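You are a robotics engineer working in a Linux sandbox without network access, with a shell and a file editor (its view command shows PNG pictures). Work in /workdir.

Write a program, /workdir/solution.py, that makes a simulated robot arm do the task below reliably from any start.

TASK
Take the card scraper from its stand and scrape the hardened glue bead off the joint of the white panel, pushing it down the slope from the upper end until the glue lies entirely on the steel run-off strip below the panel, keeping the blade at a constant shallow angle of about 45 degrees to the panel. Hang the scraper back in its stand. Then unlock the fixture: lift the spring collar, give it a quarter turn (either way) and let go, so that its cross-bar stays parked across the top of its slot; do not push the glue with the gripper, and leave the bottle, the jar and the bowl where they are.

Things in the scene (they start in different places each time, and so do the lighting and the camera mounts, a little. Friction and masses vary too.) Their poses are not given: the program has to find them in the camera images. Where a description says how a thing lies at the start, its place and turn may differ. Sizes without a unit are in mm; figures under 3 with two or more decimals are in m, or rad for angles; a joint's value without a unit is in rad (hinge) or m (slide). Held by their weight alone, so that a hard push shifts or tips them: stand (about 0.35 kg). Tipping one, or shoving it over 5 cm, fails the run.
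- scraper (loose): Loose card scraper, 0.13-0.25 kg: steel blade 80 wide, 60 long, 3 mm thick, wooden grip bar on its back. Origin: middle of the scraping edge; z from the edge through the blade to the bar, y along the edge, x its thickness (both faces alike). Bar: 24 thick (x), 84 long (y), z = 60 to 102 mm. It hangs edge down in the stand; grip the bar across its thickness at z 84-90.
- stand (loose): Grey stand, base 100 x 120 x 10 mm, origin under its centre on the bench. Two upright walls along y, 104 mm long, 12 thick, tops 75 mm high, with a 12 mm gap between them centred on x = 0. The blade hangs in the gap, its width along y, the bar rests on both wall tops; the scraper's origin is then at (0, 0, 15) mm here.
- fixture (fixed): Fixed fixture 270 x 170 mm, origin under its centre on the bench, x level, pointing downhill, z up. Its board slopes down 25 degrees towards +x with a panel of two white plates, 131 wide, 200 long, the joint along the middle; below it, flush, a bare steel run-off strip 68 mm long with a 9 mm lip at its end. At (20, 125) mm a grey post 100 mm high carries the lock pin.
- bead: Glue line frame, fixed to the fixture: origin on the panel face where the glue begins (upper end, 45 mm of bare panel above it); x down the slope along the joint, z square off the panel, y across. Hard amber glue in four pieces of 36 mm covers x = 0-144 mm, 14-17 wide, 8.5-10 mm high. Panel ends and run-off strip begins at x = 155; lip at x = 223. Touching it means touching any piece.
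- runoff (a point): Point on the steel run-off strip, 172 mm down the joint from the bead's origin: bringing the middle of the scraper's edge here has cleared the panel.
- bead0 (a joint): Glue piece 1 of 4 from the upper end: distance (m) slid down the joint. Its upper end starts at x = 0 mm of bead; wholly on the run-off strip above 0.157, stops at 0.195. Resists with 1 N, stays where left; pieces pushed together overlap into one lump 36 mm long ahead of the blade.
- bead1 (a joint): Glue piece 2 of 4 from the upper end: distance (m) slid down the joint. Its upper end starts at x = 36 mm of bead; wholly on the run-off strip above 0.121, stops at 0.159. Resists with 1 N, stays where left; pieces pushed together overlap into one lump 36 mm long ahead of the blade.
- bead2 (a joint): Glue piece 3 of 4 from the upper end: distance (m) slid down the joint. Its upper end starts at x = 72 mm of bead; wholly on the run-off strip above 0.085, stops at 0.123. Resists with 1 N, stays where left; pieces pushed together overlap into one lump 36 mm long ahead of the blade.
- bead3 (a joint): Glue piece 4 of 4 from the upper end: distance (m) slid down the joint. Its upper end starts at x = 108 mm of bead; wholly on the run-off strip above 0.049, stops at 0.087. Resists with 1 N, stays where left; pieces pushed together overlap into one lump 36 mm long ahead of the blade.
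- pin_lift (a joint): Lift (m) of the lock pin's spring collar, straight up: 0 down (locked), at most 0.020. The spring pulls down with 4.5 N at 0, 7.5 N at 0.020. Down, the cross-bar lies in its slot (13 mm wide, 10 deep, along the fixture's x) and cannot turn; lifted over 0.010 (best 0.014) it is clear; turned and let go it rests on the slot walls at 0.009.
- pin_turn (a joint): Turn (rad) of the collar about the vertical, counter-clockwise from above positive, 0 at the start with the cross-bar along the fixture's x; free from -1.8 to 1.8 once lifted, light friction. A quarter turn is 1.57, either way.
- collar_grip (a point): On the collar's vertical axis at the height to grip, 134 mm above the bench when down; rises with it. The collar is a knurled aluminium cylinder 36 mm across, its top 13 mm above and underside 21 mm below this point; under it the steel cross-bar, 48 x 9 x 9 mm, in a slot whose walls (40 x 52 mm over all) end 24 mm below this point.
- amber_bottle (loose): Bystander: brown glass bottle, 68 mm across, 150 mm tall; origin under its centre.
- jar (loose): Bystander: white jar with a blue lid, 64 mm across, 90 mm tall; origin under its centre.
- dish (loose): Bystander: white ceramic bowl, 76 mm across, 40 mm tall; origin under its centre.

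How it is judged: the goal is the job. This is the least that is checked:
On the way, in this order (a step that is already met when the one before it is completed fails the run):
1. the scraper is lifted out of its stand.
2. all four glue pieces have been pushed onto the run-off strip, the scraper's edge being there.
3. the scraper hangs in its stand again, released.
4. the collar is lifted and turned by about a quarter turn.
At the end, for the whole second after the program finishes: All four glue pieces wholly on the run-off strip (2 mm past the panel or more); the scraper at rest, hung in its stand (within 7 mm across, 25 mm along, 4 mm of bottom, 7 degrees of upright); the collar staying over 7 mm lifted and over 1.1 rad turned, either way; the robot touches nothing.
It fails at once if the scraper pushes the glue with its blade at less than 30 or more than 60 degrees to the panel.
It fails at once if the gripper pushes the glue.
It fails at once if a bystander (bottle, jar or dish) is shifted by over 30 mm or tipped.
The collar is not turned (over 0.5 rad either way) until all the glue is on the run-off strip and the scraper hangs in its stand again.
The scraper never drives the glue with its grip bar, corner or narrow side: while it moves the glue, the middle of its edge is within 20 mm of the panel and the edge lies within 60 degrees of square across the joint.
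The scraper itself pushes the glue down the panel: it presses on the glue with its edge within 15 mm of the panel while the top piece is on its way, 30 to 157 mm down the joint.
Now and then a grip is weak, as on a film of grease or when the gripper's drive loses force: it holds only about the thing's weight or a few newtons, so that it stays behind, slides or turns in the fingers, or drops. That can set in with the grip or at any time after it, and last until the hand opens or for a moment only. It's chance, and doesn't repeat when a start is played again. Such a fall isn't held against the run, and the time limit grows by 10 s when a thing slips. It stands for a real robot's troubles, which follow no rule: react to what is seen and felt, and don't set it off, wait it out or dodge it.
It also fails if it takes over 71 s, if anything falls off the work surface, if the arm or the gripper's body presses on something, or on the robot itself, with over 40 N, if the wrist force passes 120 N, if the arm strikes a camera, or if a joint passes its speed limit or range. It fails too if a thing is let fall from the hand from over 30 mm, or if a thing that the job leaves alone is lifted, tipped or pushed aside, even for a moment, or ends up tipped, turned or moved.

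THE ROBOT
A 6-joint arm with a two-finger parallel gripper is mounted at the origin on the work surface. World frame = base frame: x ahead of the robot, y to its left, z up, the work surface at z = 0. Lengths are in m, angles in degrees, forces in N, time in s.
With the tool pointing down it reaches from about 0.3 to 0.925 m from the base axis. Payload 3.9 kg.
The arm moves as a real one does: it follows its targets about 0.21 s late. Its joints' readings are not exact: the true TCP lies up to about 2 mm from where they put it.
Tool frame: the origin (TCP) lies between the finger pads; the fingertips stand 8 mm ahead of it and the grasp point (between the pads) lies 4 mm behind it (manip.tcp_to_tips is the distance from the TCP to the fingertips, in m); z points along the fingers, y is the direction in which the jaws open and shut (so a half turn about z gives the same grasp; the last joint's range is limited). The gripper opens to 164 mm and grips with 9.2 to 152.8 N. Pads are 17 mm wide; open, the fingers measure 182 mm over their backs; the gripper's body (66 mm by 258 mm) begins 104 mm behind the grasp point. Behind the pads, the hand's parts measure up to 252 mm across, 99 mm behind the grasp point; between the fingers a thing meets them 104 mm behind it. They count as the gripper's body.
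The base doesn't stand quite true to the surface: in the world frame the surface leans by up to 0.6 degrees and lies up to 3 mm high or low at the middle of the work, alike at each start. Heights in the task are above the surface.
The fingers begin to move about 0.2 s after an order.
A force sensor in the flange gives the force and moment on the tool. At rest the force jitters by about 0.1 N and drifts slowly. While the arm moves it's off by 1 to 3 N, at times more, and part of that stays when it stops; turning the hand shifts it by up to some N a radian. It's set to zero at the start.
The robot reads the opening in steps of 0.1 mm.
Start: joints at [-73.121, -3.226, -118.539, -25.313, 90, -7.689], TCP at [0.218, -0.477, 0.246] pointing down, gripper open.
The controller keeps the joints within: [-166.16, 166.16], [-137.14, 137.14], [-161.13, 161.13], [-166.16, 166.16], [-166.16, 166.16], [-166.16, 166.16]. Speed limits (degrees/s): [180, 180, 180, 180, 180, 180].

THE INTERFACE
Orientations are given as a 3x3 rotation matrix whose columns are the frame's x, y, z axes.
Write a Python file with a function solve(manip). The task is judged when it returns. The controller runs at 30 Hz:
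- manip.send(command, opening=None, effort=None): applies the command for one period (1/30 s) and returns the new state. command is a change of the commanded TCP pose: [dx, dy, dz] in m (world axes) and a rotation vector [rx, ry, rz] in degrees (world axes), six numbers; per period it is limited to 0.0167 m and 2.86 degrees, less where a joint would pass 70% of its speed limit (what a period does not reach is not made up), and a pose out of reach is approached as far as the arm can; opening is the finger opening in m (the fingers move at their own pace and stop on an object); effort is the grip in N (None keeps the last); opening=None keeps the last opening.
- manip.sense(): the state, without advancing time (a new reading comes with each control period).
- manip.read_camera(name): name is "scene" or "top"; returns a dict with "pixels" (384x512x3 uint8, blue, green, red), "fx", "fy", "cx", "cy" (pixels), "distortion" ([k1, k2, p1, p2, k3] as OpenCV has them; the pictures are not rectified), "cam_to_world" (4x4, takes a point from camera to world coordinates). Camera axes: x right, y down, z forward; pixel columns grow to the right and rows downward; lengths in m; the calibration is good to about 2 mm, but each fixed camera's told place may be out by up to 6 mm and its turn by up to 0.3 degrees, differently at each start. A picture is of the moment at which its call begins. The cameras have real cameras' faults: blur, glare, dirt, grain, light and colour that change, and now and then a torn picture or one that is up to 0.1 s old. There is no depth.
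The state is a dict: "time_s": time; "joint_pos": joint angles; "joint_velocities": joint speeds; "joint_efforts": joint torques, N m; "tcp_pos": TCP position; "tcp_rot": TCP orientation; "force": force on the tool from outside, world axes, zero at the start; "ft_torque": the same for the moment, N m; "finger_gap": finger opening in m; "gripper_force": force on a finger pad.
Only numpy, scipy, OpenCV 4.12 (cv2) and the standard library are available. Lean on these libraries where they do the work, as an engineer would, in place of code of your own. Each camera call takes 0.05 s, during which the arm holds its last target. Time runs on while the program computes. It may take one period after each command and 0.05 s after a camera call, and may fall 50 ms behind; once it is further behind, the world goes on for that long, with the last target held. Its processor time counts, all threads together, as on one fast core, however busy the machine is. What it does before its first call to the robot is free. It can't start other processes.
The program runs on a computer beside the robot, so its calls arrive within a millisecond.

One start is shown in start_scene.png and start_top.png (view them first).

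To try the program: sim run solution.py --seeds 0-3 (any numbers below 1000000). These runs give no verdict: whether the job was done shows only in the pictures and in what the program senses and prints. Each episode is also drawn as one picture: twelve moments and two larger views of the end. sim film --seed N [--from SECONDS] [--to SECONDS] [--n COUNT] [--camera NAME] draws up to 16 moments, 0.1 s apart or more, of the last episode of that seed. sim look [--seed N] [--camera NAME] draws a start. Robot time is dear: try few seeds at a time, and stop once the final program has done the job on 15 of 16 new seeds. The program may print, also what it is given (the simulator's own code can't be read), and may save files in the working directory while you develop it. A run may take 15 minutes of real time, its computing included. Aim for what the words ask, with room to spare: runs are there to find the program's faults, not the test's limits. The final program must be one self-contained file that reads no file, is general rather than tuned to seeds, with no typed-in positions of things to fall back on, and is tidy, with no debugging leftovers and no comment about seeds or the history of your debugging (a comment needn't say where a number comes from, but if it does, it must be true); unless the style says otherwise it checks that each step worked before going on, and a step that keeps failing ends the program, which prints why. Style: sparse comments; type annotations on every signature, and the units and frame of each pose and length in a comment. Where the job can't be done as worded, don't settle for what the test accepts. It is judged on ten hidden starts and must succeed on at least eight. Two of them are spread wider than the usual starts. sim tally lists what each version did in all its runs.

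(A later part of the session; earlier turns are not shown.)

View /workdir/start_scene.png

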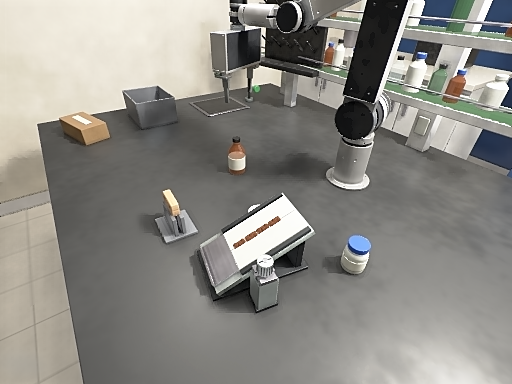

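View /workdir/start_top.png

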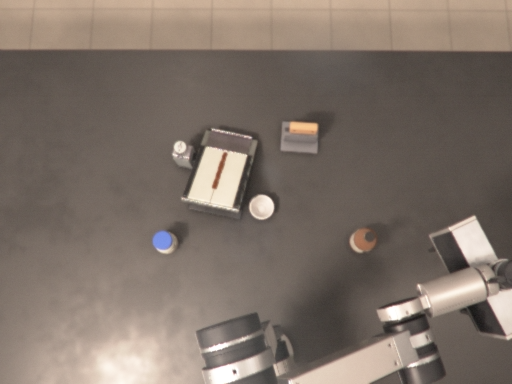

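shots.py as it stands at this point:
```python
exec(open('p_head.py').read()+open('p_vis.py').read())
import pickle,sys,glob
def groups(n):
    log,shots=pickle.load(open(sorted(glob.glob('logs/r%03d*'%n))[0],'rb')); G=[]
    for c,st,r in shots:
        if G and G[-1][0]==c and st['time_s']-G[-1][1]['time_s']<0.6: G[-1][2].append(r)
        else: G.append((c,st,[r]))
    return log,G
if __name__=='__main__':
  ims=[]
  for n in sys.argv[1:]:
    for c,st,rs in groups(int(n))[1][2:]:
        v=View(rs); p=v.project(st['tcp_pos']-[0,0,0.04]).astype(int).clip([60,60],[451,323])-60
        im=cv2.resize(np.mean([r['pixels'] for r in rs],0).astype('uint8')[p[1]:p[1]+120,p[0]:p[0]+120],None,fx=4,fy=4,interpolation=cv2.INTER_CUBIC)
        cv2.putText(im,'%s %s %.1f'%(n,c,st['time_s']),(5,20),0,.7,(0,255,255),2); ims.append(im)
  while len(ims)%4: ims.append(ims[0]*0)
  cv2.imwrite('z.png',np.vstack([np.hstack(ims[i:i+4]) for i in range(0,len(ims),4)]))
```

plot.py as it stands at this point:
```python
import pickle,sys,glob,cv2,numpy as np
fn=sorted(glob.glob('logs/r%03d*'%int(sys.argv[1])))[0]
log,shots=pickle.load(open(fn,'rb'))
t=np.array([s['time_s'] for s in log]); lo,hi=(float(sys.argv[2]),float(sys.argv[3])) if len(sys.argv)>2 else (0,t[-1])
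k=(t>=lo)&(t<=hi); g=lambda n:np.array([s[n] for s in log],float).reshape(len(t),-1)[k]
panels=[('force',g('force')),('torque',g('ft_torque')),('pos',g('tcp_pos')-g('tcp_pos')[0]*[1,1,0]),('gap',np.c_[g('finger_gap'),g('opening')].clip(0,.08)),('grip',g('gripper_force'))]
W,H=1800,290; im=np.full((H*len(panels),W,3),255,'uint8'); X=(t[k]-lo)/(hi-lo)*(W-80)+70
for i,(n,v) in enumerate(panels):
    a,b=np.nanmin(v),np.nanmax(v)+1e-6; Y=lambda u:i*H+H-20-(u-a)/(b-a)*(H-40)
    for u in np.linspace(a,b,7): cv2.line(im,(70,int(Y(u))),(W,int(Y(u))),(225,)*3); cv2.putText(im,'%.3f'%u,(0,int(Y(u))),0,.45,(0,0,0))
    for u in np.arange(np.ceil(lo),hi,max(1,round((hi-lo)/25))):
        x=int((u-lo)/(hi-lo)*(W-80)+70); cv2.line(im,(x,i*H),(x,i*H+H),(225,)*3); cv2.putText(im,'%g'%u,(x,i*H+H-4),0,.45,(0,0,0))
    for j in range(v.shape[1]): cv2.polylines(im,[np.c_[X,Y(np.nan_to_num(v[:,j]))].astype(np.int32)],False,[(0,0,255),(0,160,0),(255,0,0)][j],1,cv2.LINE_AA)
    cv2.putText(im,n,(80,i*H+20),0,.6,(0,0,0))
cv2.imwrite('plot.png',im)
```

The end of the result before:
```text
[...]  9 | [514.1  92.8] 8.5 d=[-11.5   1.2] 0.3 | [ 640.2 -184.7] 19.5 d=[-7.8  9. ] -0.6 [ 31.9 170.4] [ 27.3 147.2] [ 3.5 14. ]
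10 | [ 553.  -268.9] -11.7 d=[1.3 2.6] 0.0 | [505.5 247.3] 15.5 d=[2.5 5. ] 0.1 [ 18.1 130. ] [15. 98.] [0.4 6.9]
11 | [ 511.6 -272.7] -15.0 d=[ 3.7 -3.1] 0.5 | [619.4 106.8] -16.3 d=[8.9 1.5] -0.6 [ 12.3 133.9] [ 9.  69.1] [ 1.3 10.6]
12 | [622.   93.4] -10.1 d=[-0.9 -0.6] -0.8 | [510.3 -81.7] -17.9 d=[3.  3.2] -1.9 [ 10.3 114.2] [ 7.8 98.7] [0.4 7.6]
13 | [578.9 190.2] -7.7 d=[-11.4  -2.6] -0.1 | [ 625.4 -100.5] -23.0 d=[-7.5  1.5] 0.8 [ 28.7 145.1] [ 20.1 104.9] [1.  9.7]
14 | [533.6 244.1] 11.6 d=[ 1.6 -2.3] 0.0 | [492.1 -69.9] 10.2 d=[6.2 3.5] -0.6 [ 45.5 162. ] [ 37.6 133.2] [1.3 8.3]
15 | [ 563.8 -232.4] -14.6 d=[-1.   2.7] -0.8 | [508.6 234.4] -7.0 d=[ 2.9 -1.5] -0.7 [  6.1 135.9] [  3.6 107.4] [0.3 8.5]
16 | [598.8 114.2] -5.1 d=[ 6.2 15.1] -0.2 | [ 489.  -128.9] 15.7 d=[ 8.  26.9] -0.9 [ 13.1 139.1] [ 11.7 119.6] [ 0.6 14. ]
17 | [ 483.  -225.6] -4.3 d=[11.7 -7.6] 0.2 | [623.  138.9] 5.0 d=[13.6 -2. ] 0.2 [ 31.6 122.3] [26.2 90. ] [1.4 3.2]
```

```bash
cd /workdir; cat > p_arm.py <<'E'


# ---------------------------------------------------------------- motion

PERIOD = 1 / 30
LAG = 6  # periods by which the arm trails its target
LEVER = 0.25  # m from the force sensor to the pads
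TOOL_DOWN = pose(rot=np.array([[0, -1, 0], [-1, 0, 0], [0, 0, -1.0]]))  # jaws along the parent's x
GRASP_TO_TCP = pose((0, 0, 0.004))  # tool frame
Condition = Callable[[], bool]


class Dropped(Exception):
    """The fingers have closed on nothing."""


def raised(frame: Array, by: float) -> Array:
    """`frame` moved up the world's z (m)."""
    return pose((0, 0, by)) @ frame


def at_height(frame: Array, z: float) -> Array:
    return raised(frame, z - frame[2, 3])


class Arm:
    """Smooth and guarded motion of the TCP, and the gripper."""

    def __init__(self, manip: Any) -> None:
        self.manip = manip
        self.states = deque([manip.sense()], maxlen=12)
        self.targets = deque([self.tcp], maxlen=LAG + 1)
        self.opening = float(self.state["finger_gap"])
        self.effort = 10.0
        self.held_width = 0.0

    @property
    def state(self) -> dict[str, Any]:
        return self.states[-1]

    @property
    def tcp(self) -> Array:
        return pose(self.state["tcp_pos"], self.state["tcp_rot"])

    @property
    def target(self) -> Array:
        return self.targets[-1]

    def felt(self, key: str = "force", periods: int = 2) -> Array:
        """Mean of the latest readings of the force or the moment, world axes."""
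        return np.mean([state[key] for state in list(self.states)[-periods:]], axis=0)

    def say(self, text: str) -> None:
        print(f"{self.state['time_s']:5.1f} s  {text}")

    def look(self, camera: str, count: int = 4) -> View:
        return View([self.manip.read_camera(camera) for _ in range(count)])

    def step(self, goal: Array) -> None:
        self.states.append(self.manip.send(difference(goal, self.target), self.opening, self.effort))
        self.targets.append(goal)
        if np.linalg.norm(self.felt()) > 60:
            raise Failure("the hand has run into something")
        if self.state["finger_gap"] < self.held_width - 0.004:
            self.held_width = 0.0
            raise Dropped

    def wait(self, seconds: float) -> None:
        for _ in range(round(seconds / PERIOD)):
            self.step(self.target)

    def move(self, *goals: Array, speed: float = 0.38, until: Condition | None = None) -> bool:
        """Go through the TCP poses, rounding the corners; True if `until` cut the move short."""
        start = self.target
        legs = [difference(b, a) for a, b in zip((start, *goals), goals)]
        lengths = np.linalg.norm(np.reshape(legs, (-1, 2, 3)), axis=2)
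        times = np.maximum.reduce([1.5 * lengths[:, 0] / speed, 1.5 * lengths[:, 1] / 78,
                                   np.sqrt(3.5 * lengths[:, 0]), np.full(len(legs), 0.1)])
        begins = np.r_[0, np.cumsum(times[:-1] - 0.3 * np.minimum(times[:-1], times[1:]))]
        for now in np.arange(PERIOD, begins[-1] + times[-1] + PERIOD, PERIOD):
            goal = start
            for leg, share in zip(legs, np.clip((now - begins) / times, 0, 1)):
                goal = displaced(goal, leg * share ** 2 * (3 - 2 * share))
            self.step(goal)
            if until and until():
                self.halt()
                return True
        return False

    def creep(self, shift: Vector, speed: float, until: Condition) -> bool:
        """Move by `shift` (m, world) at an even speed; True if `until` came true on the way."""
        start = self.target
        count = max(1, round(np.linalg.norm(shift) / speed / PERIOD))
        for index in range(1, count + LAG + 1):
            self.step(pose(np.multiply(shift, min(1, index / count))) @ start)
            if until():
                self.halt()
                return True
        return False

    def halt(self) -> None:
        """Take the target back to where the arm is now."""
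        self.move(self.targets[0])

    def pushed(self, direction: Vector, newtons: float) -> Condition:
        """A test for the force along `direction` (world) having grown from what it is now."""
        rest = self.felt(periods=4)
        return lambda: float((self.felt() - rest) @ direction) > newtons

    def centre_jaws(self, width: float) -> float:
        """Close until a pad touches, then shift so that the thing is midway; returns the shift (m, tool y)."""
        self.effort = 10.0
        self.wait(0.15)
        while self.state["finger_gap"] > width + 0.001:
            self.opening = max(self.opening - 0.022 * PERIOD, width - 0.01)
            self.wait(PERIOD)
            before = np.mean([state["ft_torque"] for state in list(self.states)[-5:-2]], axis=0)
            push = -(self.state["ft_torque"] - before) @ self.target[:3, 0] / LEVER
            if abs(push) > 0.3 and self.state["finger_gap"] - self.opening > 0.003:
                self.opening = self.state["finger_gap"] + 0.001
                shift = np.sign(push) * (self.opening - 0.0005 - width) / 2
                self.move(self.target @ pose((0, shift, 0)))
                self.wait(0.15)
                return float(shift)
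            if self.opening <= width - 0.01:
                break
        return 0.0

    def grip(self, width: float, effort: float) -> bool:
        """Close on a thing of the given width (m); False if it is not between the pads."""
        self.opening, self.effort = width - 0.012, 10.0
        self.wait(0.2)
        self.effort = effort
        self.wait(0.4)
        return abs(self.state["finger_gap"] - width) < 0.004

    def release(self, opening: float) -> None:
        self.held_width = 0.0
        self.opening = opening
        self.wait(0.4)
E
cat > p_job.py <<'E'


# ---------------------------------------------------------------- the job

UP = np.array([0.0, 0.0, 1.0])
BAR_GRIP = pose((0, 0, 0.087)) @ TOOL_DOWN @ GRASP_TO_TCP  # TCP, scraper frame
BAR_OPENING = 0.058
COLLAR_OPENING = 0.064
EMPTY_HEIGHT = 0.21  # world z of the TCP that takes the fingers over everything
CARRY_HEIGHT = 0.27  # world z of the TCP that takes the held blade over everything
STROKE = (-0.022, 0.174)  # x of the edge at the start and end of the stroke, bead frame
PRESS = 3.5  # N of the edge on the panel
COLLAR_LIFT, COLLAR_PARKED = 0.0145, 0.009  # m above the locked position


class Job:
    def __init__(self, manip: Any) -> None:
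        self.arm = arm = Arm(manip)
        self.home = arm.target
        top, scene = arm.look("top", 5), arm.look("scene", 5)
        # The *_seen poses are the scene camera's own: later pictures are compared with those.
        fixture_top, self.fixture_seen = find_fixture(top, scene)
        hung_top, self.hung_seen = find_hung(top, scene, self.fixture_seen[:3, 3] - fixture_top[:3, 3])
        self.fixture = blend(fixture_top, self.fixture_seen, 0.55, 0.5)
        self.hung = blend(hung_top, self.hung_seen, 0.55, 0.35)
        self.glue = np.median(glue_profile(scene, self.fixture_seen), axis=1)
        self.bar_contrast = float(bar_score(scene, self.hung_seen[None])[0])
        self.bar_offset = np.zeros(3)  # m, of the scraper from the middle of the stand, stand frame
        self.stand_touched = False
        self.stroke_done = False
        self.hold = BAR_GRIP
        if max(self.wrist_angle(frame @ BAR_GRIP) for frame in (self.hung, self.fixture)) > 150:
            self.hold = BAR_GRIP @ turn("z", 180)
        arm.say(f"fixture at {self.fixture[:2, 3].round(4)}, {heading(self.fixture):.1f} degrees; "
                f"stand at {self.hung[:2, 3].round(4)}, {heading(self.hung):.1f} degrees")
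        arm.say(f"DBG {difference(self.fixture_seen,fixture_top).round(4)} {difference(self.hung_seen,hung_top).round(4)}")

    @staticmethod
    def wrist_angle(tcp: Array) -> float:
        """Rough size of the last joint's angle with the tool pointing down at a TCP pose."""
        return abs(np.degrees(np.arctan2(tcp[1, 3], tcp[0, 3])) - 7 - heading(tcp))

    def travel(self, goal: Array, height: float) -> None:
        """Up to `height` (world z of the TCP), across, and down to `goal`."""
        here = self.arm.target
        self.arm.move(at_height(here, max(height, here[2, 3])), at_height(goal, max(height, goal[2, 3])), goal)

    def reach(self, grasp: Array, opening: float) -> bool:
        """Bring the open fingers down round a thing; False if they land on it."""
        arm = self.arm
        arm.opening = opening
        self.travel(raised(grasp, 0.04), EMPTY_HEIGHT)
        landed = arm.creep(-0.04 * UP, 0.06, arm.pushed(UP, 7))
        if landed:
            arm.move(raised(grasp, 0.05))
        return not landed

    def take_scraper(self) -> None:
        arm = self.arm
        grasp = self.hung @ pose(self.bar_offset) @ self.hold
        if not (self.reach(grasp, BAR_OPENING) or self.reach(grasp, BAR_OPENING + 0.03)):
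            raise Failure("the fingers cannot get round the scraper's bar")
        shift = arm.centre_jaws(BAR_SIZE[0]) * grasp[:3, 1]
        if not self.stand_touched:
            # The cameras' error is much the same at the fixture as at the stand.
            self.hung = pose(shift) @ self.hung
            self.fixture = pose(0.7 * shift) @ self.fixture
            self.stand_touched = True
        if not arm.grip(BAR_SIZE[0], 80):
            raise Dropped
        arm.held_width = BAR_SIZE[0]
        arm.say(f"scraper gripped, {1000 * np.linalg.norm(shift):.1f} mm from where it was seen")
        arm.move(raised(arm.target, 0.07), speed=0.2)

    def scraping(self, x: float, z: float) -> Array:
        """TCP pose that puts the edge at (x, 0, z) in the bead frame, the blade at 45 degrees."""
        return self.fixture @ BEAD @ pose((x, 0, z)) @ turn("y", -45) @ self.hold

    def slip_in_hand(self) -> Array:
        """How far the scene camera sees the scraper from its place in the hand: m and degrees, scraper frame."""
        scene = self.arm.look("scene", 3)
        bias = pose(self.hung_seen[:3, 3] - self.hung[:3, 3])
        expected = bias @ self.arm.tcp @ np.linalg.inv(self.hold) @ pose(BAR_CENTRE)
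        found, score = fit(lambda bars: bar_score(scene, bars @ pose(-BAR_CENTRE)), expected,
                           (0.005, 0.015, 0.025, 30, 0, 0), 30)
        self.arm.say(f"DBG in hand {difference(np.linalg.inv(expected) @ found, pose()).round(4)} {score:.0f} {self.bar_contrast:.0f}")
        return difference(np.linalg.inv(expected) @ found, pose())

    def scrape(self) -> None:
        arm = self.arm
        bead = self.fixture @ BEAD
        normal = bead[:3, 2]
        self.travel(self.scraping(STROKE[0], 0.030), CARRY_HEIGHT)
        arm.wait(0.2)
        self.slip_in_hand()
        arm.move(self.scraping(STROKE[0], 0.016))
        arm.wait(0.3)
        rest, moment = arm.felt(periods=4), arm.felt("ft_torque", 4)
        if not arm.creep(-0.030 * normal, 0.010,
                         lambda: abs((arm.felt("ft_torque", 1) - moment) @ bead[:3, 1]) > 0.2):
            arm.say("the edge did not meet the panel")
            return
        touch = depth = float((arm.target[:3, 3] - self.scraping(0, 0)[:3, 3]) @ normal)
        arm.say(f"edge on the panel, {1000 * touch:.1f} mm above where it was seen")
        x, speed = STROKE[0], 0.0
        log=[]
        while x < STROKE[1]:
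            speed = min(speed + 0.15 * PERIOD, 0.045, 0.012 + 3 * (STROKE[1] - x))
            x += speed * PERIOD
            force = (arm.felt() - rest) @ bead[:3, :3]
            log.append((*force,1000*(depth-touch)))
            if np.linalg.norm(force) > 30:
                arm.say("the blade has caught")
                break
            depth += np.clip(0.0005 * (force[2] - PRESS), -0.003, 0.02) * PERIOD
            depth = max(depth, touch - 0.005)
            arm.step(self.scraping(x, depth))
        else:
            arm.wait(0.35)
            self.stroke_done = True
            arm.say("edge on the run-off strip")
        arm.say(f"DBG {np.array(log)[8::14].T.round(1)}")
        arm.move(self.scraping(x - 0.008, depth + 0.012))

    def hang_scraper(self) -> None:
        arm = self.arm
        seat = self.hung @ self.hold
        self.travel(raised(seat, 0.090), CARRY_HEIGHT)
        arm.wait(0.2)
        for across in (0, 0.004, -0.004, 0.008, -0.008):
            arm.move(pose(across * self.hung[:3, 0]) @ raised(seat, max(0.070, arm.target[2, 3] - seat[2, 3])))
            if not arm.creep((seat[2, 3] + 0.045 - arm.target[2, 3]) * UP, 0.05, arm.pushed(UP, 4)):
                break
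            arm.say("the edge missed the stand's gap")
            arm.move(raised(arm.target, 0.012))
            arm.wait(0.2)
        else:
            raise Failure("cannot find the stand's gap")
        seated = arm.pushed(UP, 3)
        if not (arm.creep(-0.040 * UP, 0.05, seated) or arm.creep(-0.018 * UP, 0.012, seated)):
            arm.say("did not feel the bar meet the stand")
        arm.say(f"scraper set down, {1000 * (arm.target[2, 3] - seat[2, 3]):.1f} mm above where it was taken")
        arm.release(BAR_OPENING)

    def inspect(self) -> tuple[bool, bool]:
        """With the hand out of the way: does the scraper hang in its stand, and is the panel clear of glue?"""
        arm = self.arm
        lookout = self.collar_grasp(0)
        lookout[:3, 3] = (0.34, lookout[1, 3] - 0.08, 0.25)
        self.travel(lookout, EMPTY_HEIGHT)
        arm.wait(0.1)
        scene = arm.look("scene")
        found, score = fit(partial(bar_score, scene), self.hung_seen, (0.010, 0.025, 0, 0, 0, 8), 30)
        offset = apply(np.linalg.inv(self.hung_seen), found[:3, 3])
        hangs = score > 0.6 * self.bar_contrast and abs(offset[0]) < 0.007 and abs(offset[1]) < 0.020
        if hangs:
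            self.bar_offset = offset
        left = (glue_profile(scene, self.fixture_seen) / self.glue[:, None]).min(axis=0).max()
        arm.say(f"DBG hung {offset.round(4)} {score:.0f}/{self.bar_contrast:.0f} glue {left:.2f}")
        return hangs, left < 0.4

    def collar_grasp(self, angle: float) -> Array:
        """TCP pose on the locked collar; the jaws lie across the fixture at 0 and along it at 90."""
        hand = self.fixture[:3, :3] @ self.hold[:3, :3]
        towards = np.sign(heading(pose(rot=hand)) - heading(self.fixture))
        grasp = turn("z", towards * (angle - 90)) @ pose(rot=hand)
        return pose(apply(self.fixture, COLLAR)) @ grasp @ GRASP_TO_TCP

    def unlock(self) -> None:
        arm = self.arm
        if not (self.reach(self.collar_grasp(0), COLLAR_OPENING) or self.reach(self.collar_grasp(0), 0.085)):
            raise Failure("the fingers cannot get round the collar")

        def centre_at(angle: float) -> None:
            arm.opening = COLLAR_OPENING
            arm.move(pose(arm.target[:3, 3], self.collar_grasp(angle)[:3, :3]))
            arm.centre_jaws(COLLAR_WIDTH)
        arm.centre_jaws(COLLAR_WIDTH)
        centre_at(90)
        axis = at_height(arm.target, self.collar_grasp(0)[2, 3])[:3, 3]
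        arm.say(f"DBG collar {(axis-self.collar_grasp(0)[:3,3]).round(4)}")

        def on_collar(angle: float, lift: float) -> Array:
            return pose(axis + lift * UP, self.collar_grasp(angle)[:3, :3])

        turned = 0.0  # degrees that the collar has surely made
        for _ in range(4):
            lift = COLLAR_PARKED if turned > 8 else 0.0
            arm.move(on_collar(90 - turned, lift))
            arm.wait(0.2)
            rest, moment = arm.felt(periods=4)[2], arm.felt("ft_torque", 4)[2]

            def pull() -> float:
                return rest - arm.felt(periods=3)[2]

            if arm.grip(COLLAR_WIDTH, 70):
                arm.move(on_collar(90 - turned, COLLAR_LIFT), speed=0.04, until=lambda: pull() > 16)
                arm.wait(0.3)
                arm.say(f"collar lifted against {pull():.1f} N")
                if pull() > 5:
                    lost = arm.move(on_collar(0, COLLAR_LIFT),
                                    until=lambda: pull() < 4 or abs(arm.felt("ft_torque")[2] - moment) > 0.5)
                    arm.wait(0.25)
                    turned = 90 - abs(difference(arm.target, on_collar(0, 0))[5])
                    if arm.creep((0.002 - COLLAR_LIFT) * UP, 0.012, lambda: pull() < 0):
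                        height = arm.target[2, 3] - axis[2]
                        arm.say(f"collar set down at {1000 * height:.1f} mm, turned {turned:.0f} degrees {lost}")
                        if turned > 78:
                            arm.release(COLLAR_OPENING)
                            arm.move(at_height(arm.target, EMPTY_HEIGHT))
                            arm.wait(0.3)
                            return
                    else:
                        turned = 0.0
            arm.say("the collar slipped; gripping it afresh")
            arm.release(0.05)
        raise Failure("the collar keeps slipping")

    def run(self) -> None:
        arm = self.arm
        for _ in range(4):
            try:
                self.take_scraper()
                self.scrape()
                self.hang_scraper()
            except Dropped:
                arm.say("the scraper has left the hand")
                arm.halt()
                arm.release(BAR_OPENING)
            hangs, clear = self.inspect()
            if not hangs:
                arm.move(self.home); arm.wait(0.3); arm.look("top"); arm.look("scene")
                raise Failure("the scraper is not in its stand")
            if clear and self.stroke_done:
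                break
        else:
            raise Failure("glue is still on the panel")
        self.unlock()
        arm.say("done")


def solve(manip: Any) -> None:
    try:
        Job(manip).run()
    except Failure as failure:
        print(f"Stopped: {failure}")
E
cat > build.sh <<'E'
cat p_head.py p_vis.py p_arm.py p_job.py > solution.py
cat solution.py p_log.py > dev.py
E
sh build.sh; sim run dev.py --seeds 1-4
```

```text
seed 1: ran (39.8 s, 0.35 s of it while the program computed)
  peaks (forces smoothed over 0.04 s; joint_speed as a share of its limit): {'wrist_N': 31.56, 'joint_speed': 0.43}
  printed:
      0.0 s  fixture at [0.577  0.2769], 14.3 degrees; stand at [ 0.5097 -0.0283], -4.2 degrees
      0.0 s  DBG [ 0.0075 -0.0085  0.      0.      0.      0.0268] [ 0.0111 -0.0038  0.      0.      0.     -1.0752]
      6.9 s  scraper gripped, 1.9 mm from where it was seen
      9.4 s  DBG in hand [-0.005  -0.0058 -0.0064  0.8028  0.      0.    ] 26 25
     11.7 s  edge on the panel, 2.3 mm above where it was seen
     16.7 s  edge on the run-off strip
     16.7 s  DBG [[-1.3 -1.7 -1.  -2.6 -2.1 -4.5 -4.2 -5.5 -5.4 -5.4]
     [-0.7  0.   0.1 -0.2  0.2  0.1  0.5  1.   0.4  0.6]
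     [ 6.5  5.   1.7  0.9  1.1  3.5  4.7  4.3  2.7  2.2]
     [ 0.2  0.8  0.8  0.2 -0.4 -0.6 -0.5 -0.1 -0.1 -0.3]]
     22.3 s  scraper set down, -0.6 mm above where it was taken
     25.4 s  DBG hung [0.0032 0.0027 0.    ] 27/25 glue -0.04
     32.8 s  DBG collar [ 0.0023 -0.0046  0.    ]
     34.5 s  collar lifted against 8.4 N
     37.3 s  collar set down at 8.9 mm, turned 90 degrees False
     38.5 s  done
    /workdir/logs/r004_15739.pkl end 38.5
seed 2: ran (41.69 s, 0.38 s of it while the program computed)
  peaks (forces smoothed over 0.04 s; joint_speed as a share of its limit): {'wrist_N': 34.82, 'joint_speed': 0.67}
  printed:
      0.0 s  fixture at [ 0.5853 -0.152 ], -13.1 degrees; stand at [0.5056 0.284 ], -20.9 degrees
      0.0 s  DBG [-0.0079  0.011   0.      0.      0.      0.3017] [-0.0062  0.0061  0.      0.      0.     -0.6434]
      8.0 s  scraper gripped, 1.9 mm from where it was seen
     11.0 s  DBG in hand [-0.0049 -0.0055 -0.0099  2.3969  0.     -0.    ] 31 21
     13.2 s  edge on the panel, 3.7 mm above where it was seen
     18.2 s  edge on the run-off strip
     18.2 s  DBG [[-1.9 -0.9 -1.6 -3.2 -3.8 -5.1 -4.1 -5.7 -5.5 -5.3]
     [-0.2  0.3 -0.4  0.1  0.4  0.3 -0.2 -1.  -0.2 -0.6]
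     [ 5.6  2.6  1.9  2.4  3.8  4.5  3.4  2.6  2.3  2.9]
     [ 0.1  0.2 -0.1 -0.5 -0.7 -0.5 -0.3 -0.3 -0.5 -0.8]]
     24.4 s  scraper set down, -1.4 mm above where it was taken
     27.3 s  DBG hung [ 0.0016 -0.0011  0.    ] 22/21 glue 0.00
     34.7 s  DBG collar [-0.0003 -0.0078  0.    ]
     36.4 s  collar lifted against 8.2 N
     39.2 s  collar set down at 8.9 mm, turned 90 degrees False
     40.4 s  done
    /workdir/logs/r003_16883.pkl end 40.3917
seed 3: ran (41.77 s, 0.28 s of it while the program computed)
  peaks (forces smoothed over 0.04 s; joint_speed as a share of its limit): {'wrist_N': 28.74, 'joint_speed': 0.43}
  printed:
      0.0 s  fixture at [0.5748 0.2747], 2.6 degrees; stand at [ 0.6216 -0.2123], -15.8 degrees
      0.0 s  DBG [-0.0004  0.0062  0.      0.      0.      0.2241] [0.0023 0.0119 0.     0.     0.     0.3231]
      6.7 s  scraper gripped, 0.8 mm from where it was seen
     10.1 s  DBG in hand [-0.0049 -0.0095 -0.0037  0.2185 -0.      0.    ] 28 36
     12.4 s  edge on the panel, 2.3 mm above where it was seen
     17.4 s  edge on the run-off strip
     17.4 s  DBG [[-2.1 -1.6 -1.6 -3.7 -3.4 -4.8 -4.3 -5.8 -6.1 -5.1]
     [ 0.3  0.2  0.1  0.4  0.  -0.5  0.  -0.8 -0.5  0.2]
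     [ 6.3  4.5  1.3  0.8  2.   3.7  4.9  4.7  2.6  1.4]
     [ 0.2  0.7  0.6  0.  -0.5 -0.6 -0.3  0.1  0.1 -0.3]]
     23.7 s  scraper set down, -1.4 mm above where it was taken
     27.1 s  DBG hung [ 0.0018 -0.0067  0.    ] 38/36 glue 0.01
     34.7 s  DBG collar [0.0025 0.0012 0.    ]
     36.5 s  collar lifted against 8.1 N
     39.3 s  collar set down at 8.9 mm, turned 90 degrees False
     40.5 s  done
    /workdir/logs/r001_18187.pkl end 40.4667
seed 4: ran (39.9 s, 0.35 s of it while the program computed)
  peaks (forces smoothed over 0.04 s; joint_speed as a share of its limit): {'wrist_N': 31.6, 'joint_speed': 0.62}
  printed:
      0.0 s  fixture at [ 0.597  -0.2069], -13.2 degrees; stand at [0.5334 0.1039], -15.1 degrees
      0.0 s  DBG [ 0.0038 -0.0024  0.      0.      0.      0.8553] [0.0036 0.0008 0.     0.     0.     0.3966]
      7.2 s  scraper gripped, 4.8 mm from where it was seen
      9.7 s  DBG in hand [-4.9000e-03  2.4000e-03 -7.8000e-03 -2.4057e+00 -0.0000e+00  0.0000e+00] 15 24
     11.8 s  edge on the panel, 4.3 mm above where it was seen
     16.8 s  edge on the run-off strip
     16.8 s  DBG [[-0.9 -0.8 -1.2 -2.3 -2.4 -3.5 -3.6 -4.7 -5.4 -4.5]
     [ 0.5 -0.1  0.3 -0.   0.  -0.5 -0.2 -0.8 -0.5 -1.2]
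     [ 6.9  4.2  1.7  0.5  2.   4.6  4.8  4.7  2.6  1.3]
     [ 0.2  0.8  0.7  0.1 -0.5 -0.6 -0.2  0.1  0.1 -0.3]]
     22.4 s  scraper set down, -0.6 mm above where it was taken
     25.2 s  DBG hung [0.0024 0.0027 0.    ] 24/24 glue -0.01
     32.9 s  DBG collar [0.0043 0.0023 0.    ]
     34.6 s  collar lifted against 8.5 N
     37.4 s  collar set down at 8.9 mm, turned 90 degrees False
     38.6 s  done
    /workdir/logs/r002_15846.pkl end 38.6
seed 1 drawn, picture: /workdir/pics/film_23_1.png
seed 2 drawn, picture: /workdir/pics/film_23_2.png
seed 3 drawn, picture: /workdir/pics/film_23_3.png
seed 4 drawn, picture: /workdir/pics/film_23_4.png
4 run
```

```bash
cd /workdir; python3 shots.py 1 2 3 4; python3 plot.py 3
```

View /workdir/z.png

View /workdir/plot.png

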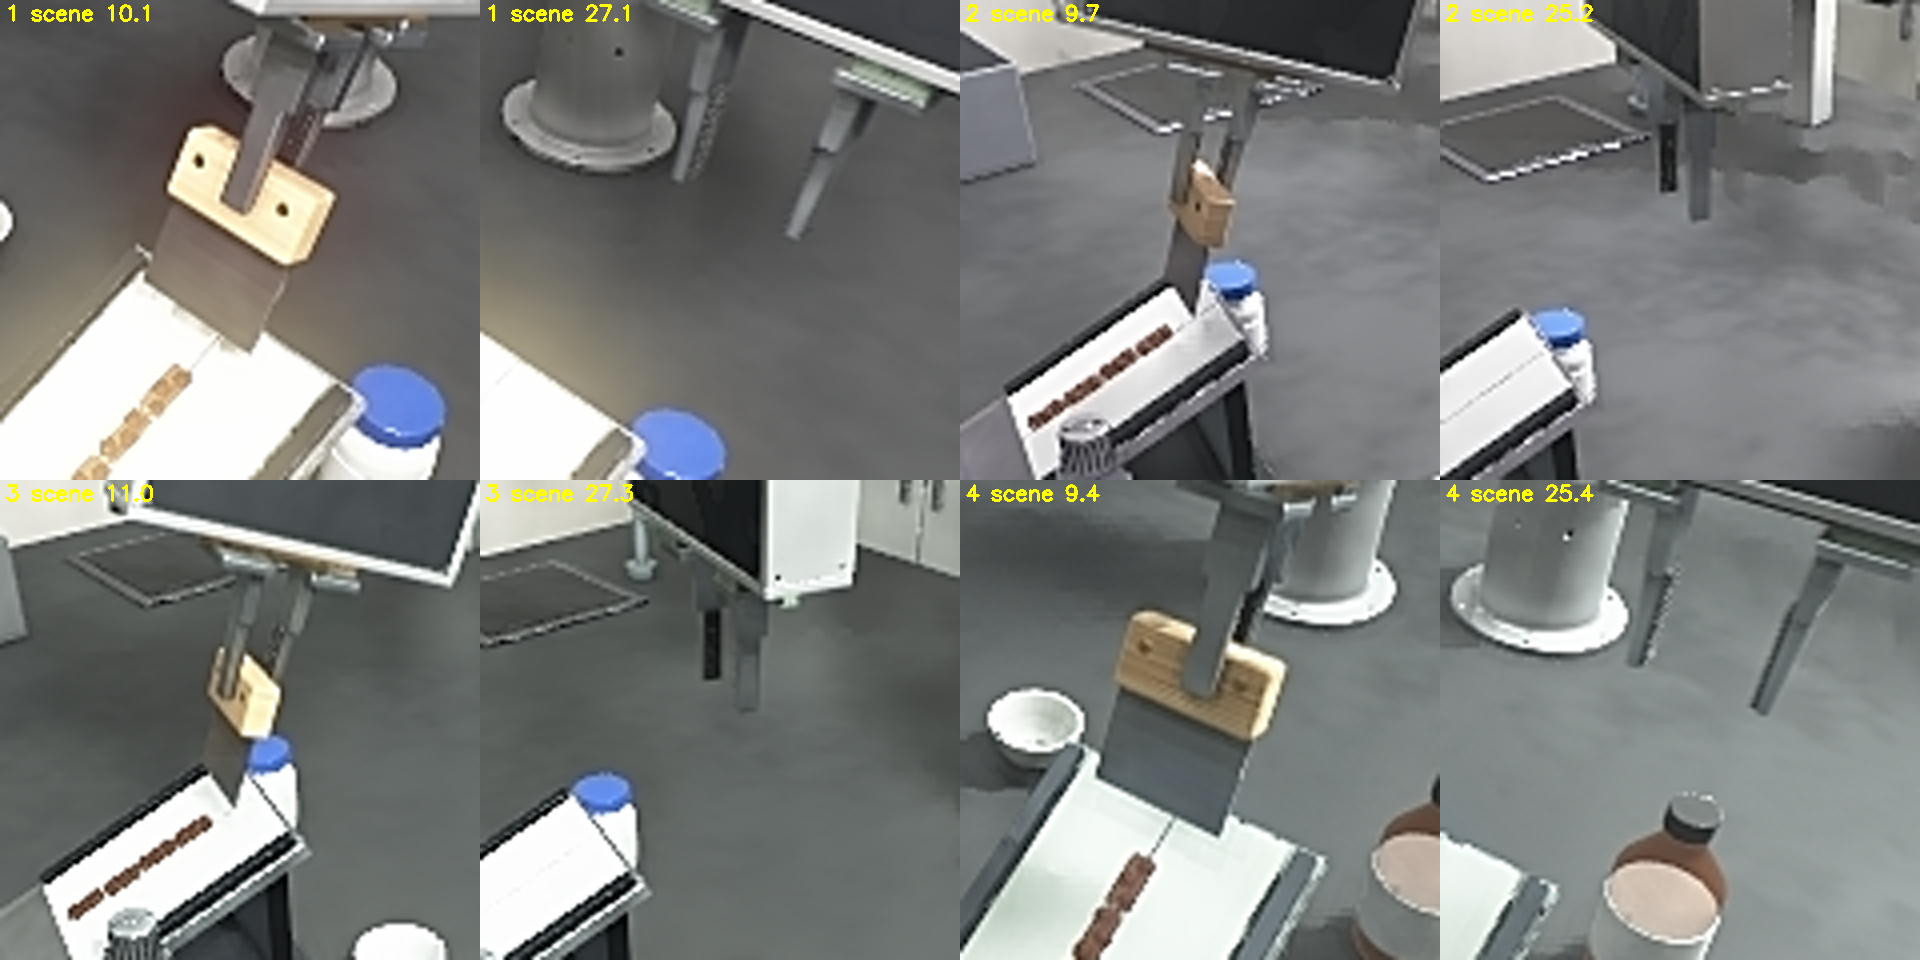

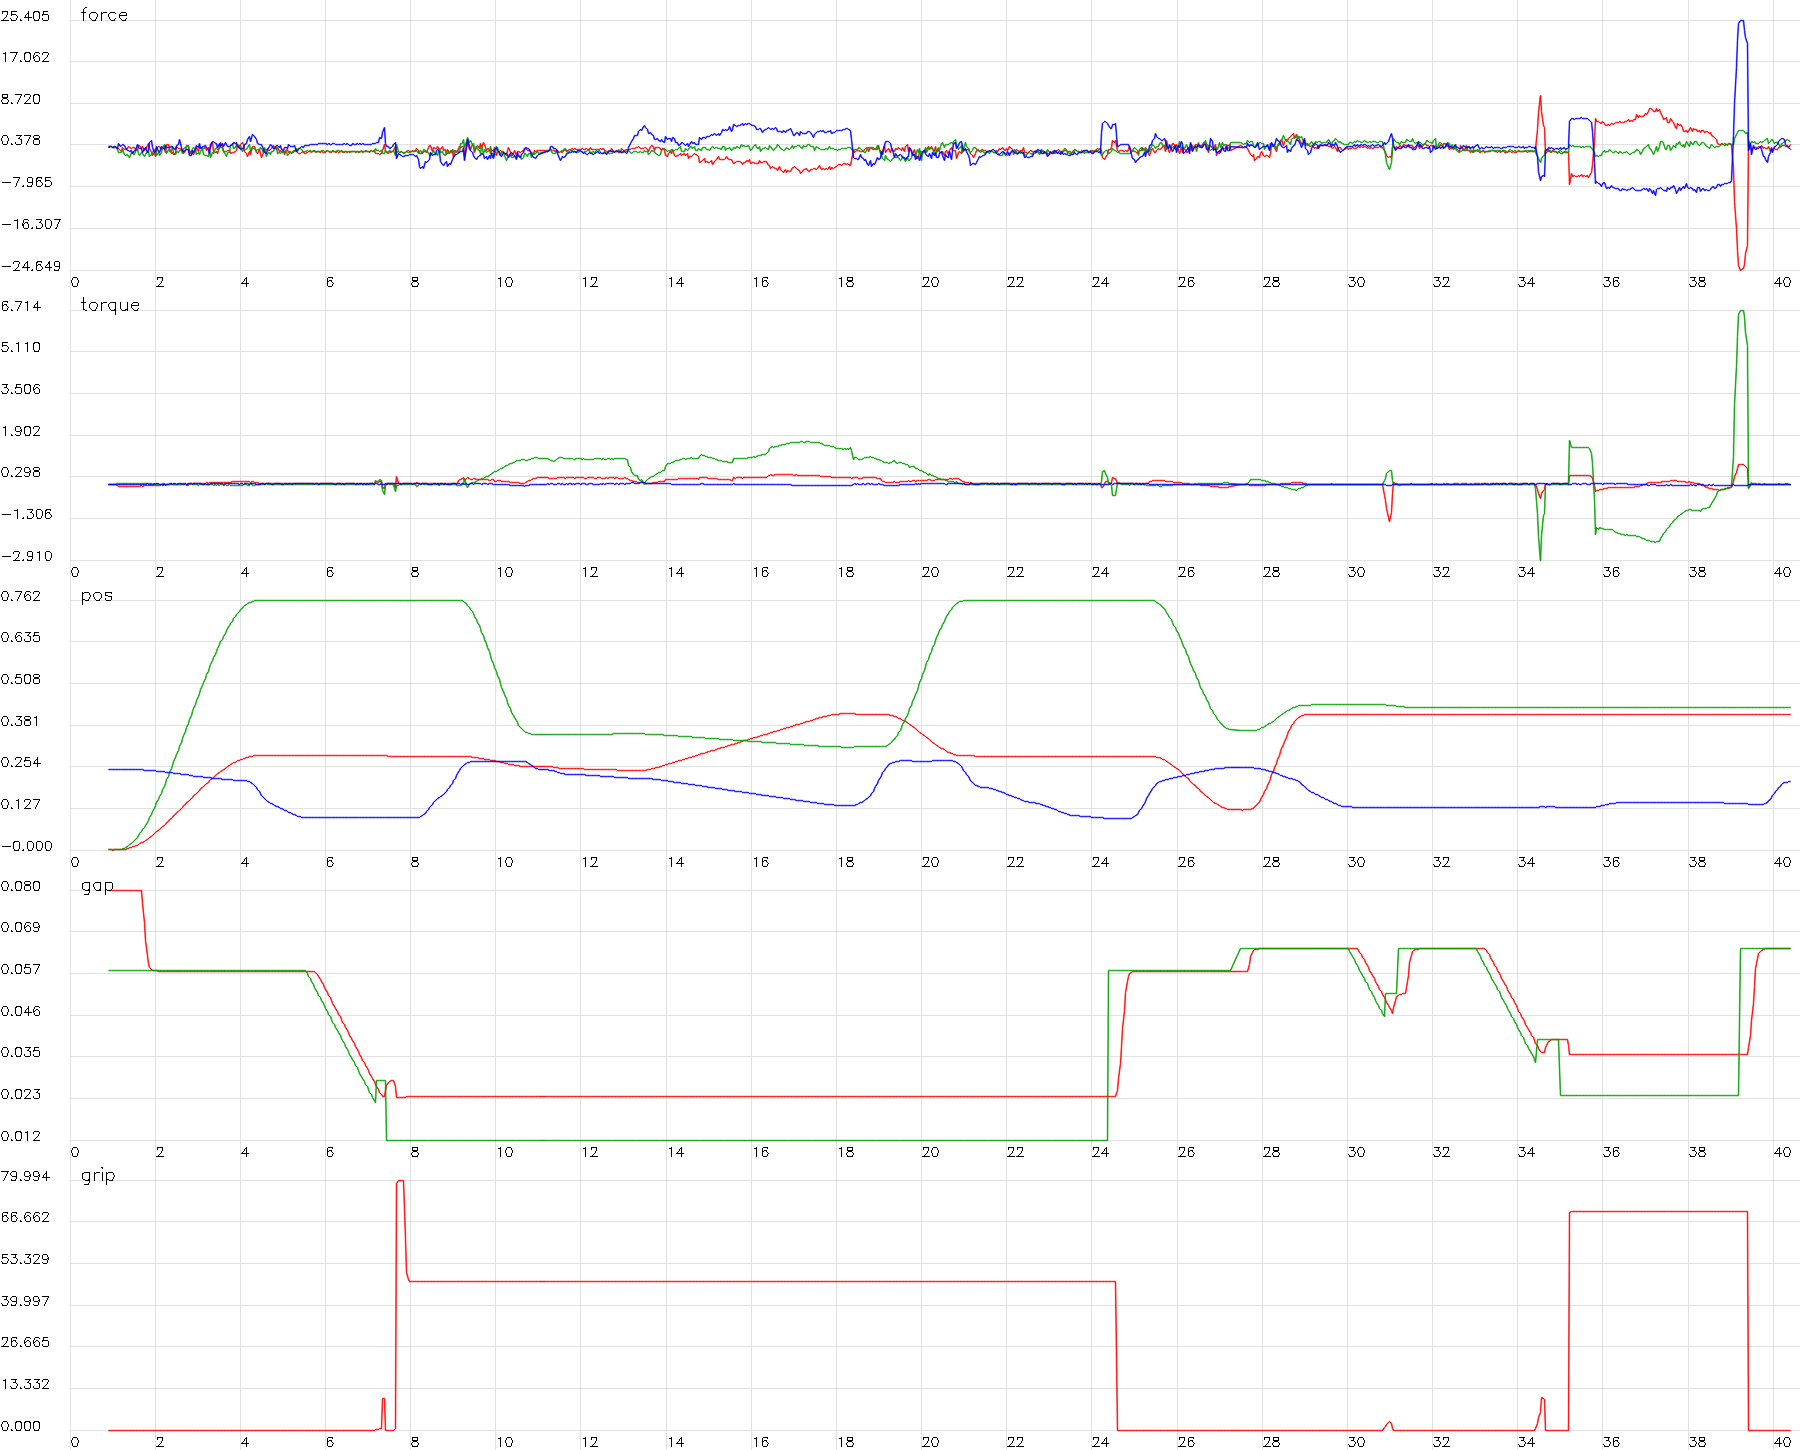

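```bash
cd /workdir; cat > gf.py <<'E'
import pickle,sys,glob,numpy as np
for n in sys.argv[1:]:
    fn=sorted(glob.glob('logs/r%03d*'%int(n)))[0]; log,_=pickle.load(open(fn,'rb')); o=fn[5:]; last=0
    for s in log:
        if abs(s['gripper_force']-last)>2 and max(last,s['gripper_force'])>12: o+=' %.2f:%.0f(%.1f)'%(s['time_s'],s['gripper_force'],s['finger_gap']*1e3)
        last=s['gripper_force']
    q=np.array([s['joint_pos'] for s in log]); print(o, '\n     q',q.min(0).round(),q.max(0).round())
E
python3 gf.py 0 1 2 3 4; sim tally
```

```text
r000_17484.pkl 8.79:60(23.7) 28.94:0(25.4) 40.17:50(35.5) 44.94:0(37.3) 
     q [ -73.  -34. -157.  -89.   88.   -8.] [ 15.  27. -94. -19.  94.  97.]
r001_18187.pkl 6.35:80(23.6) 23.90:0(25.3) 35.33:70(35.3) 39.50:0(37.1) 
     q [ -73.  -14. -141.  -79.   81.   -8.] [ 35.  29. -93. -21.  91. 116.]
r002_15846.pkl 6.88:80(23.6) 22.67:0(25.3) 33.47:69(35.3) 37.63:0(37.1) 
     q [ -73.  -27. -145.  -80.   89.  -24.] [   4.   27. -102.  -17.   96.  109.]
r003_16883.pkl 7.67:79(23.6) 7.88:61(23.6) 7.91:50(23.7) 7.94:48(23.7) 24.59:0(25.4) 35.23:70(35.3) 39.42:0(37.1) 
     q [ -73.  -31. -149.  -83.   87.  -17.] [  22.   25. -107.  -15.   94.  133.]
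r004_15739.pkl 6.55:79(23.6) 22.53:0(25.3) 33.33:70(35.3) 37.53:0(37.1) 
     q [ -73.  -14. -144.  -80.   87.   -8.] [ 35.  28. -96. -23.  91. 105.]
version 1, cap.py: 2 runs, on seeds 0-1; peak wrist force 0 N, highest fall 0 mm, largest shift of a thing to be left alone 0 mm
version 2, cap.py: 16 runs, on seeds 2-17; peak wrist force 0 N, highest fall 0 mm, largest shift of a thing to be left alone 0 mm
version 3, exp.py: 1 runs, on seeds 0; peak wrist force 15 N, highest fall 0 mm, largest shift of a thing to be left alone 0 mm
version 4, dev.py: 4 runs, on seeds 1-4; peak wrist force 35 N, highest fall 0 mm, largest shift of a thing to be left alone 0 mm
The program as it stands hasn't run.
```

```bash
cd /workdir; cat > kin.py <<'E'
exec(open('p_head.py').read())
import pickle,glob
S=[s for f in sorted(glob.glob('logs/r00[0-4]*')) for s in pickle.load(open(f,'rb'))[0][::15]]
def fk(q,p):
    d1,a2,a3,d4,d5,d6=p
    T=turn('z',q[0])@pose((0,0,d1))@turn('y',-q[1])@pose((0,0,a2))@turn('y',-q[2])@pose((0,d4,a3))@turn('y',-q[3])@pose((0,0,d5))
    return T
for s in S[::60]: print(s['joint_pos'].round(1),s['tcp_pos'].round(3),s['tcp_rot'][:,2].round(2), s['joint_pos'][1:4].sum().round(1))
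# elbow angle against wrist position
P=np.array([s['tcp_pos'] for s in S]);Z=np.array([s['tcp_rot'][:,2] for s in S]);Q=np.array([s['joint_pos'] for s in S])
def model(p,P,Z):
    d1,a2,a3,d4,d5,d6=p; W=P-d6*Z; r=np.sqrt(W[:,0]**2+W[:,1]**2-d4**2); az=np.arctan2(W[:,1],W[:,0])-np.arctan2(d4,r)
    zr=Z[:,0]*np.cos(az)+Z[:,1]*np.sin(az); t=np.arctan2(zr,-Z[:,2])
    r2=r-d5*np.cos(t); h=W[:,2]-d5*np.sin(t)-d1
    return np.degrees(az),-np.degrees(np.arccos(np.clip((r2**2+h**2-a2**2-a3**2)/(2*a2*a3),-1,1)))
r=optimize.least_squares(lambda p:np.r_[model(p,P,Z)[0]-Q[:,0],model(p,P,Z)[1]-Q[:,2]],[.2,.45,.4,.07,.1,.3]); print(r.x,np.abs(r.fun).max())
for ang in (45,48,50,52):
  for x,y in ((.513,-.128),(.478,.161),(.48,.08),(.46,.08),(.44,.08),(.42,.08)):
    T=pose((x,y,0))@turn('z',np.degrees(np.arctan2(y,x)))@BEAD@pose((-.022,0,0))@turn('y',ang-90)@pose((0,0,.083))
    print(ang,x,y,model(r.x,T[None,:3,3],-T[None,:3,2])[1].round(1),end=' | ')
  print()
E
python3 kin.py
```

```text
[ -73.1   -3.2 -118.6  -25.3   90.    -7.7] [ 0.218 -0.477  0.246] [-0.  0. -1.] -147.1
[  -8.9    8.7 -122.3  -41.1   90.     6.6] [ 0.56  -0.017  0.162] [ 0. -0. -1.] -154.7
[  21.5   23.6 -125.8  -78.4   83.6  107.9] [0.598 0.275 0.148] [ 0.34  0.01 -0.94] -180.5
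[   3.5   15.  -128.6  -53.5   89.9  108.5] [0.538 0.102 0.098] [-0. -0. -1.] -167.1
[ -13.9   22.1 -107.8  -40.    90.    -0.6] [ 0.653 -0.089  0.141] [ 0. -0. -1.] -125.7
[  -9.5   19.4 -112.3  -41.8   90.     3.6] [ 0.632 -0.035  0.139] [ 0. -0. -1.] -134.7
[ -11.1    1.9 -128.4  -40.3   89.9   83.1] [ 0.512 -0.029  0.169] [-0. -0. -1.] -166.9
[0.27352 0.42298 0.35559 0.07023 0.22265 0.29729] 7.105427357601002e-14
45 0.513 -0.128 [-157.2] | 45 0.478 0.161 [-158.9] | 45 0.48 0.08 [-159.8] | 45 0.46 0.08 [-160.3] | 45 0.44 0.08 [-160.3] | 45 0.42 0.08 [-159.8] | 
48 0.513 -0.128 [-153.5] | 48 0.478 0.161 [-155.3] | 48 0.48 0.08 [-156.4] | 48 0.46 0.08 [-157.1] | 48 0.44 0.08 [-157.5] | 48 0.42 0.08 [-157.5] | 
50 0.513 -0.128 [-151.1] | 50 0.478 0.161 [-153.] | 50 0.48 0.08 [-154.1] | 50 0.46 0.08 [-155.] | 50 0.44 0.08 [-155.6] | 50 0.42 0.08 [-155.8] | 
52 0.513 -0.128 [-148.7] | 52 0.478 0.161 [-150.6] | 52 0.48 0.08 [-151.8] | 52 0.46 0.08 [-152.9] | 52 0.44 0.08 [-153.6] | 52 0.42 0.08 [-154.] |
```

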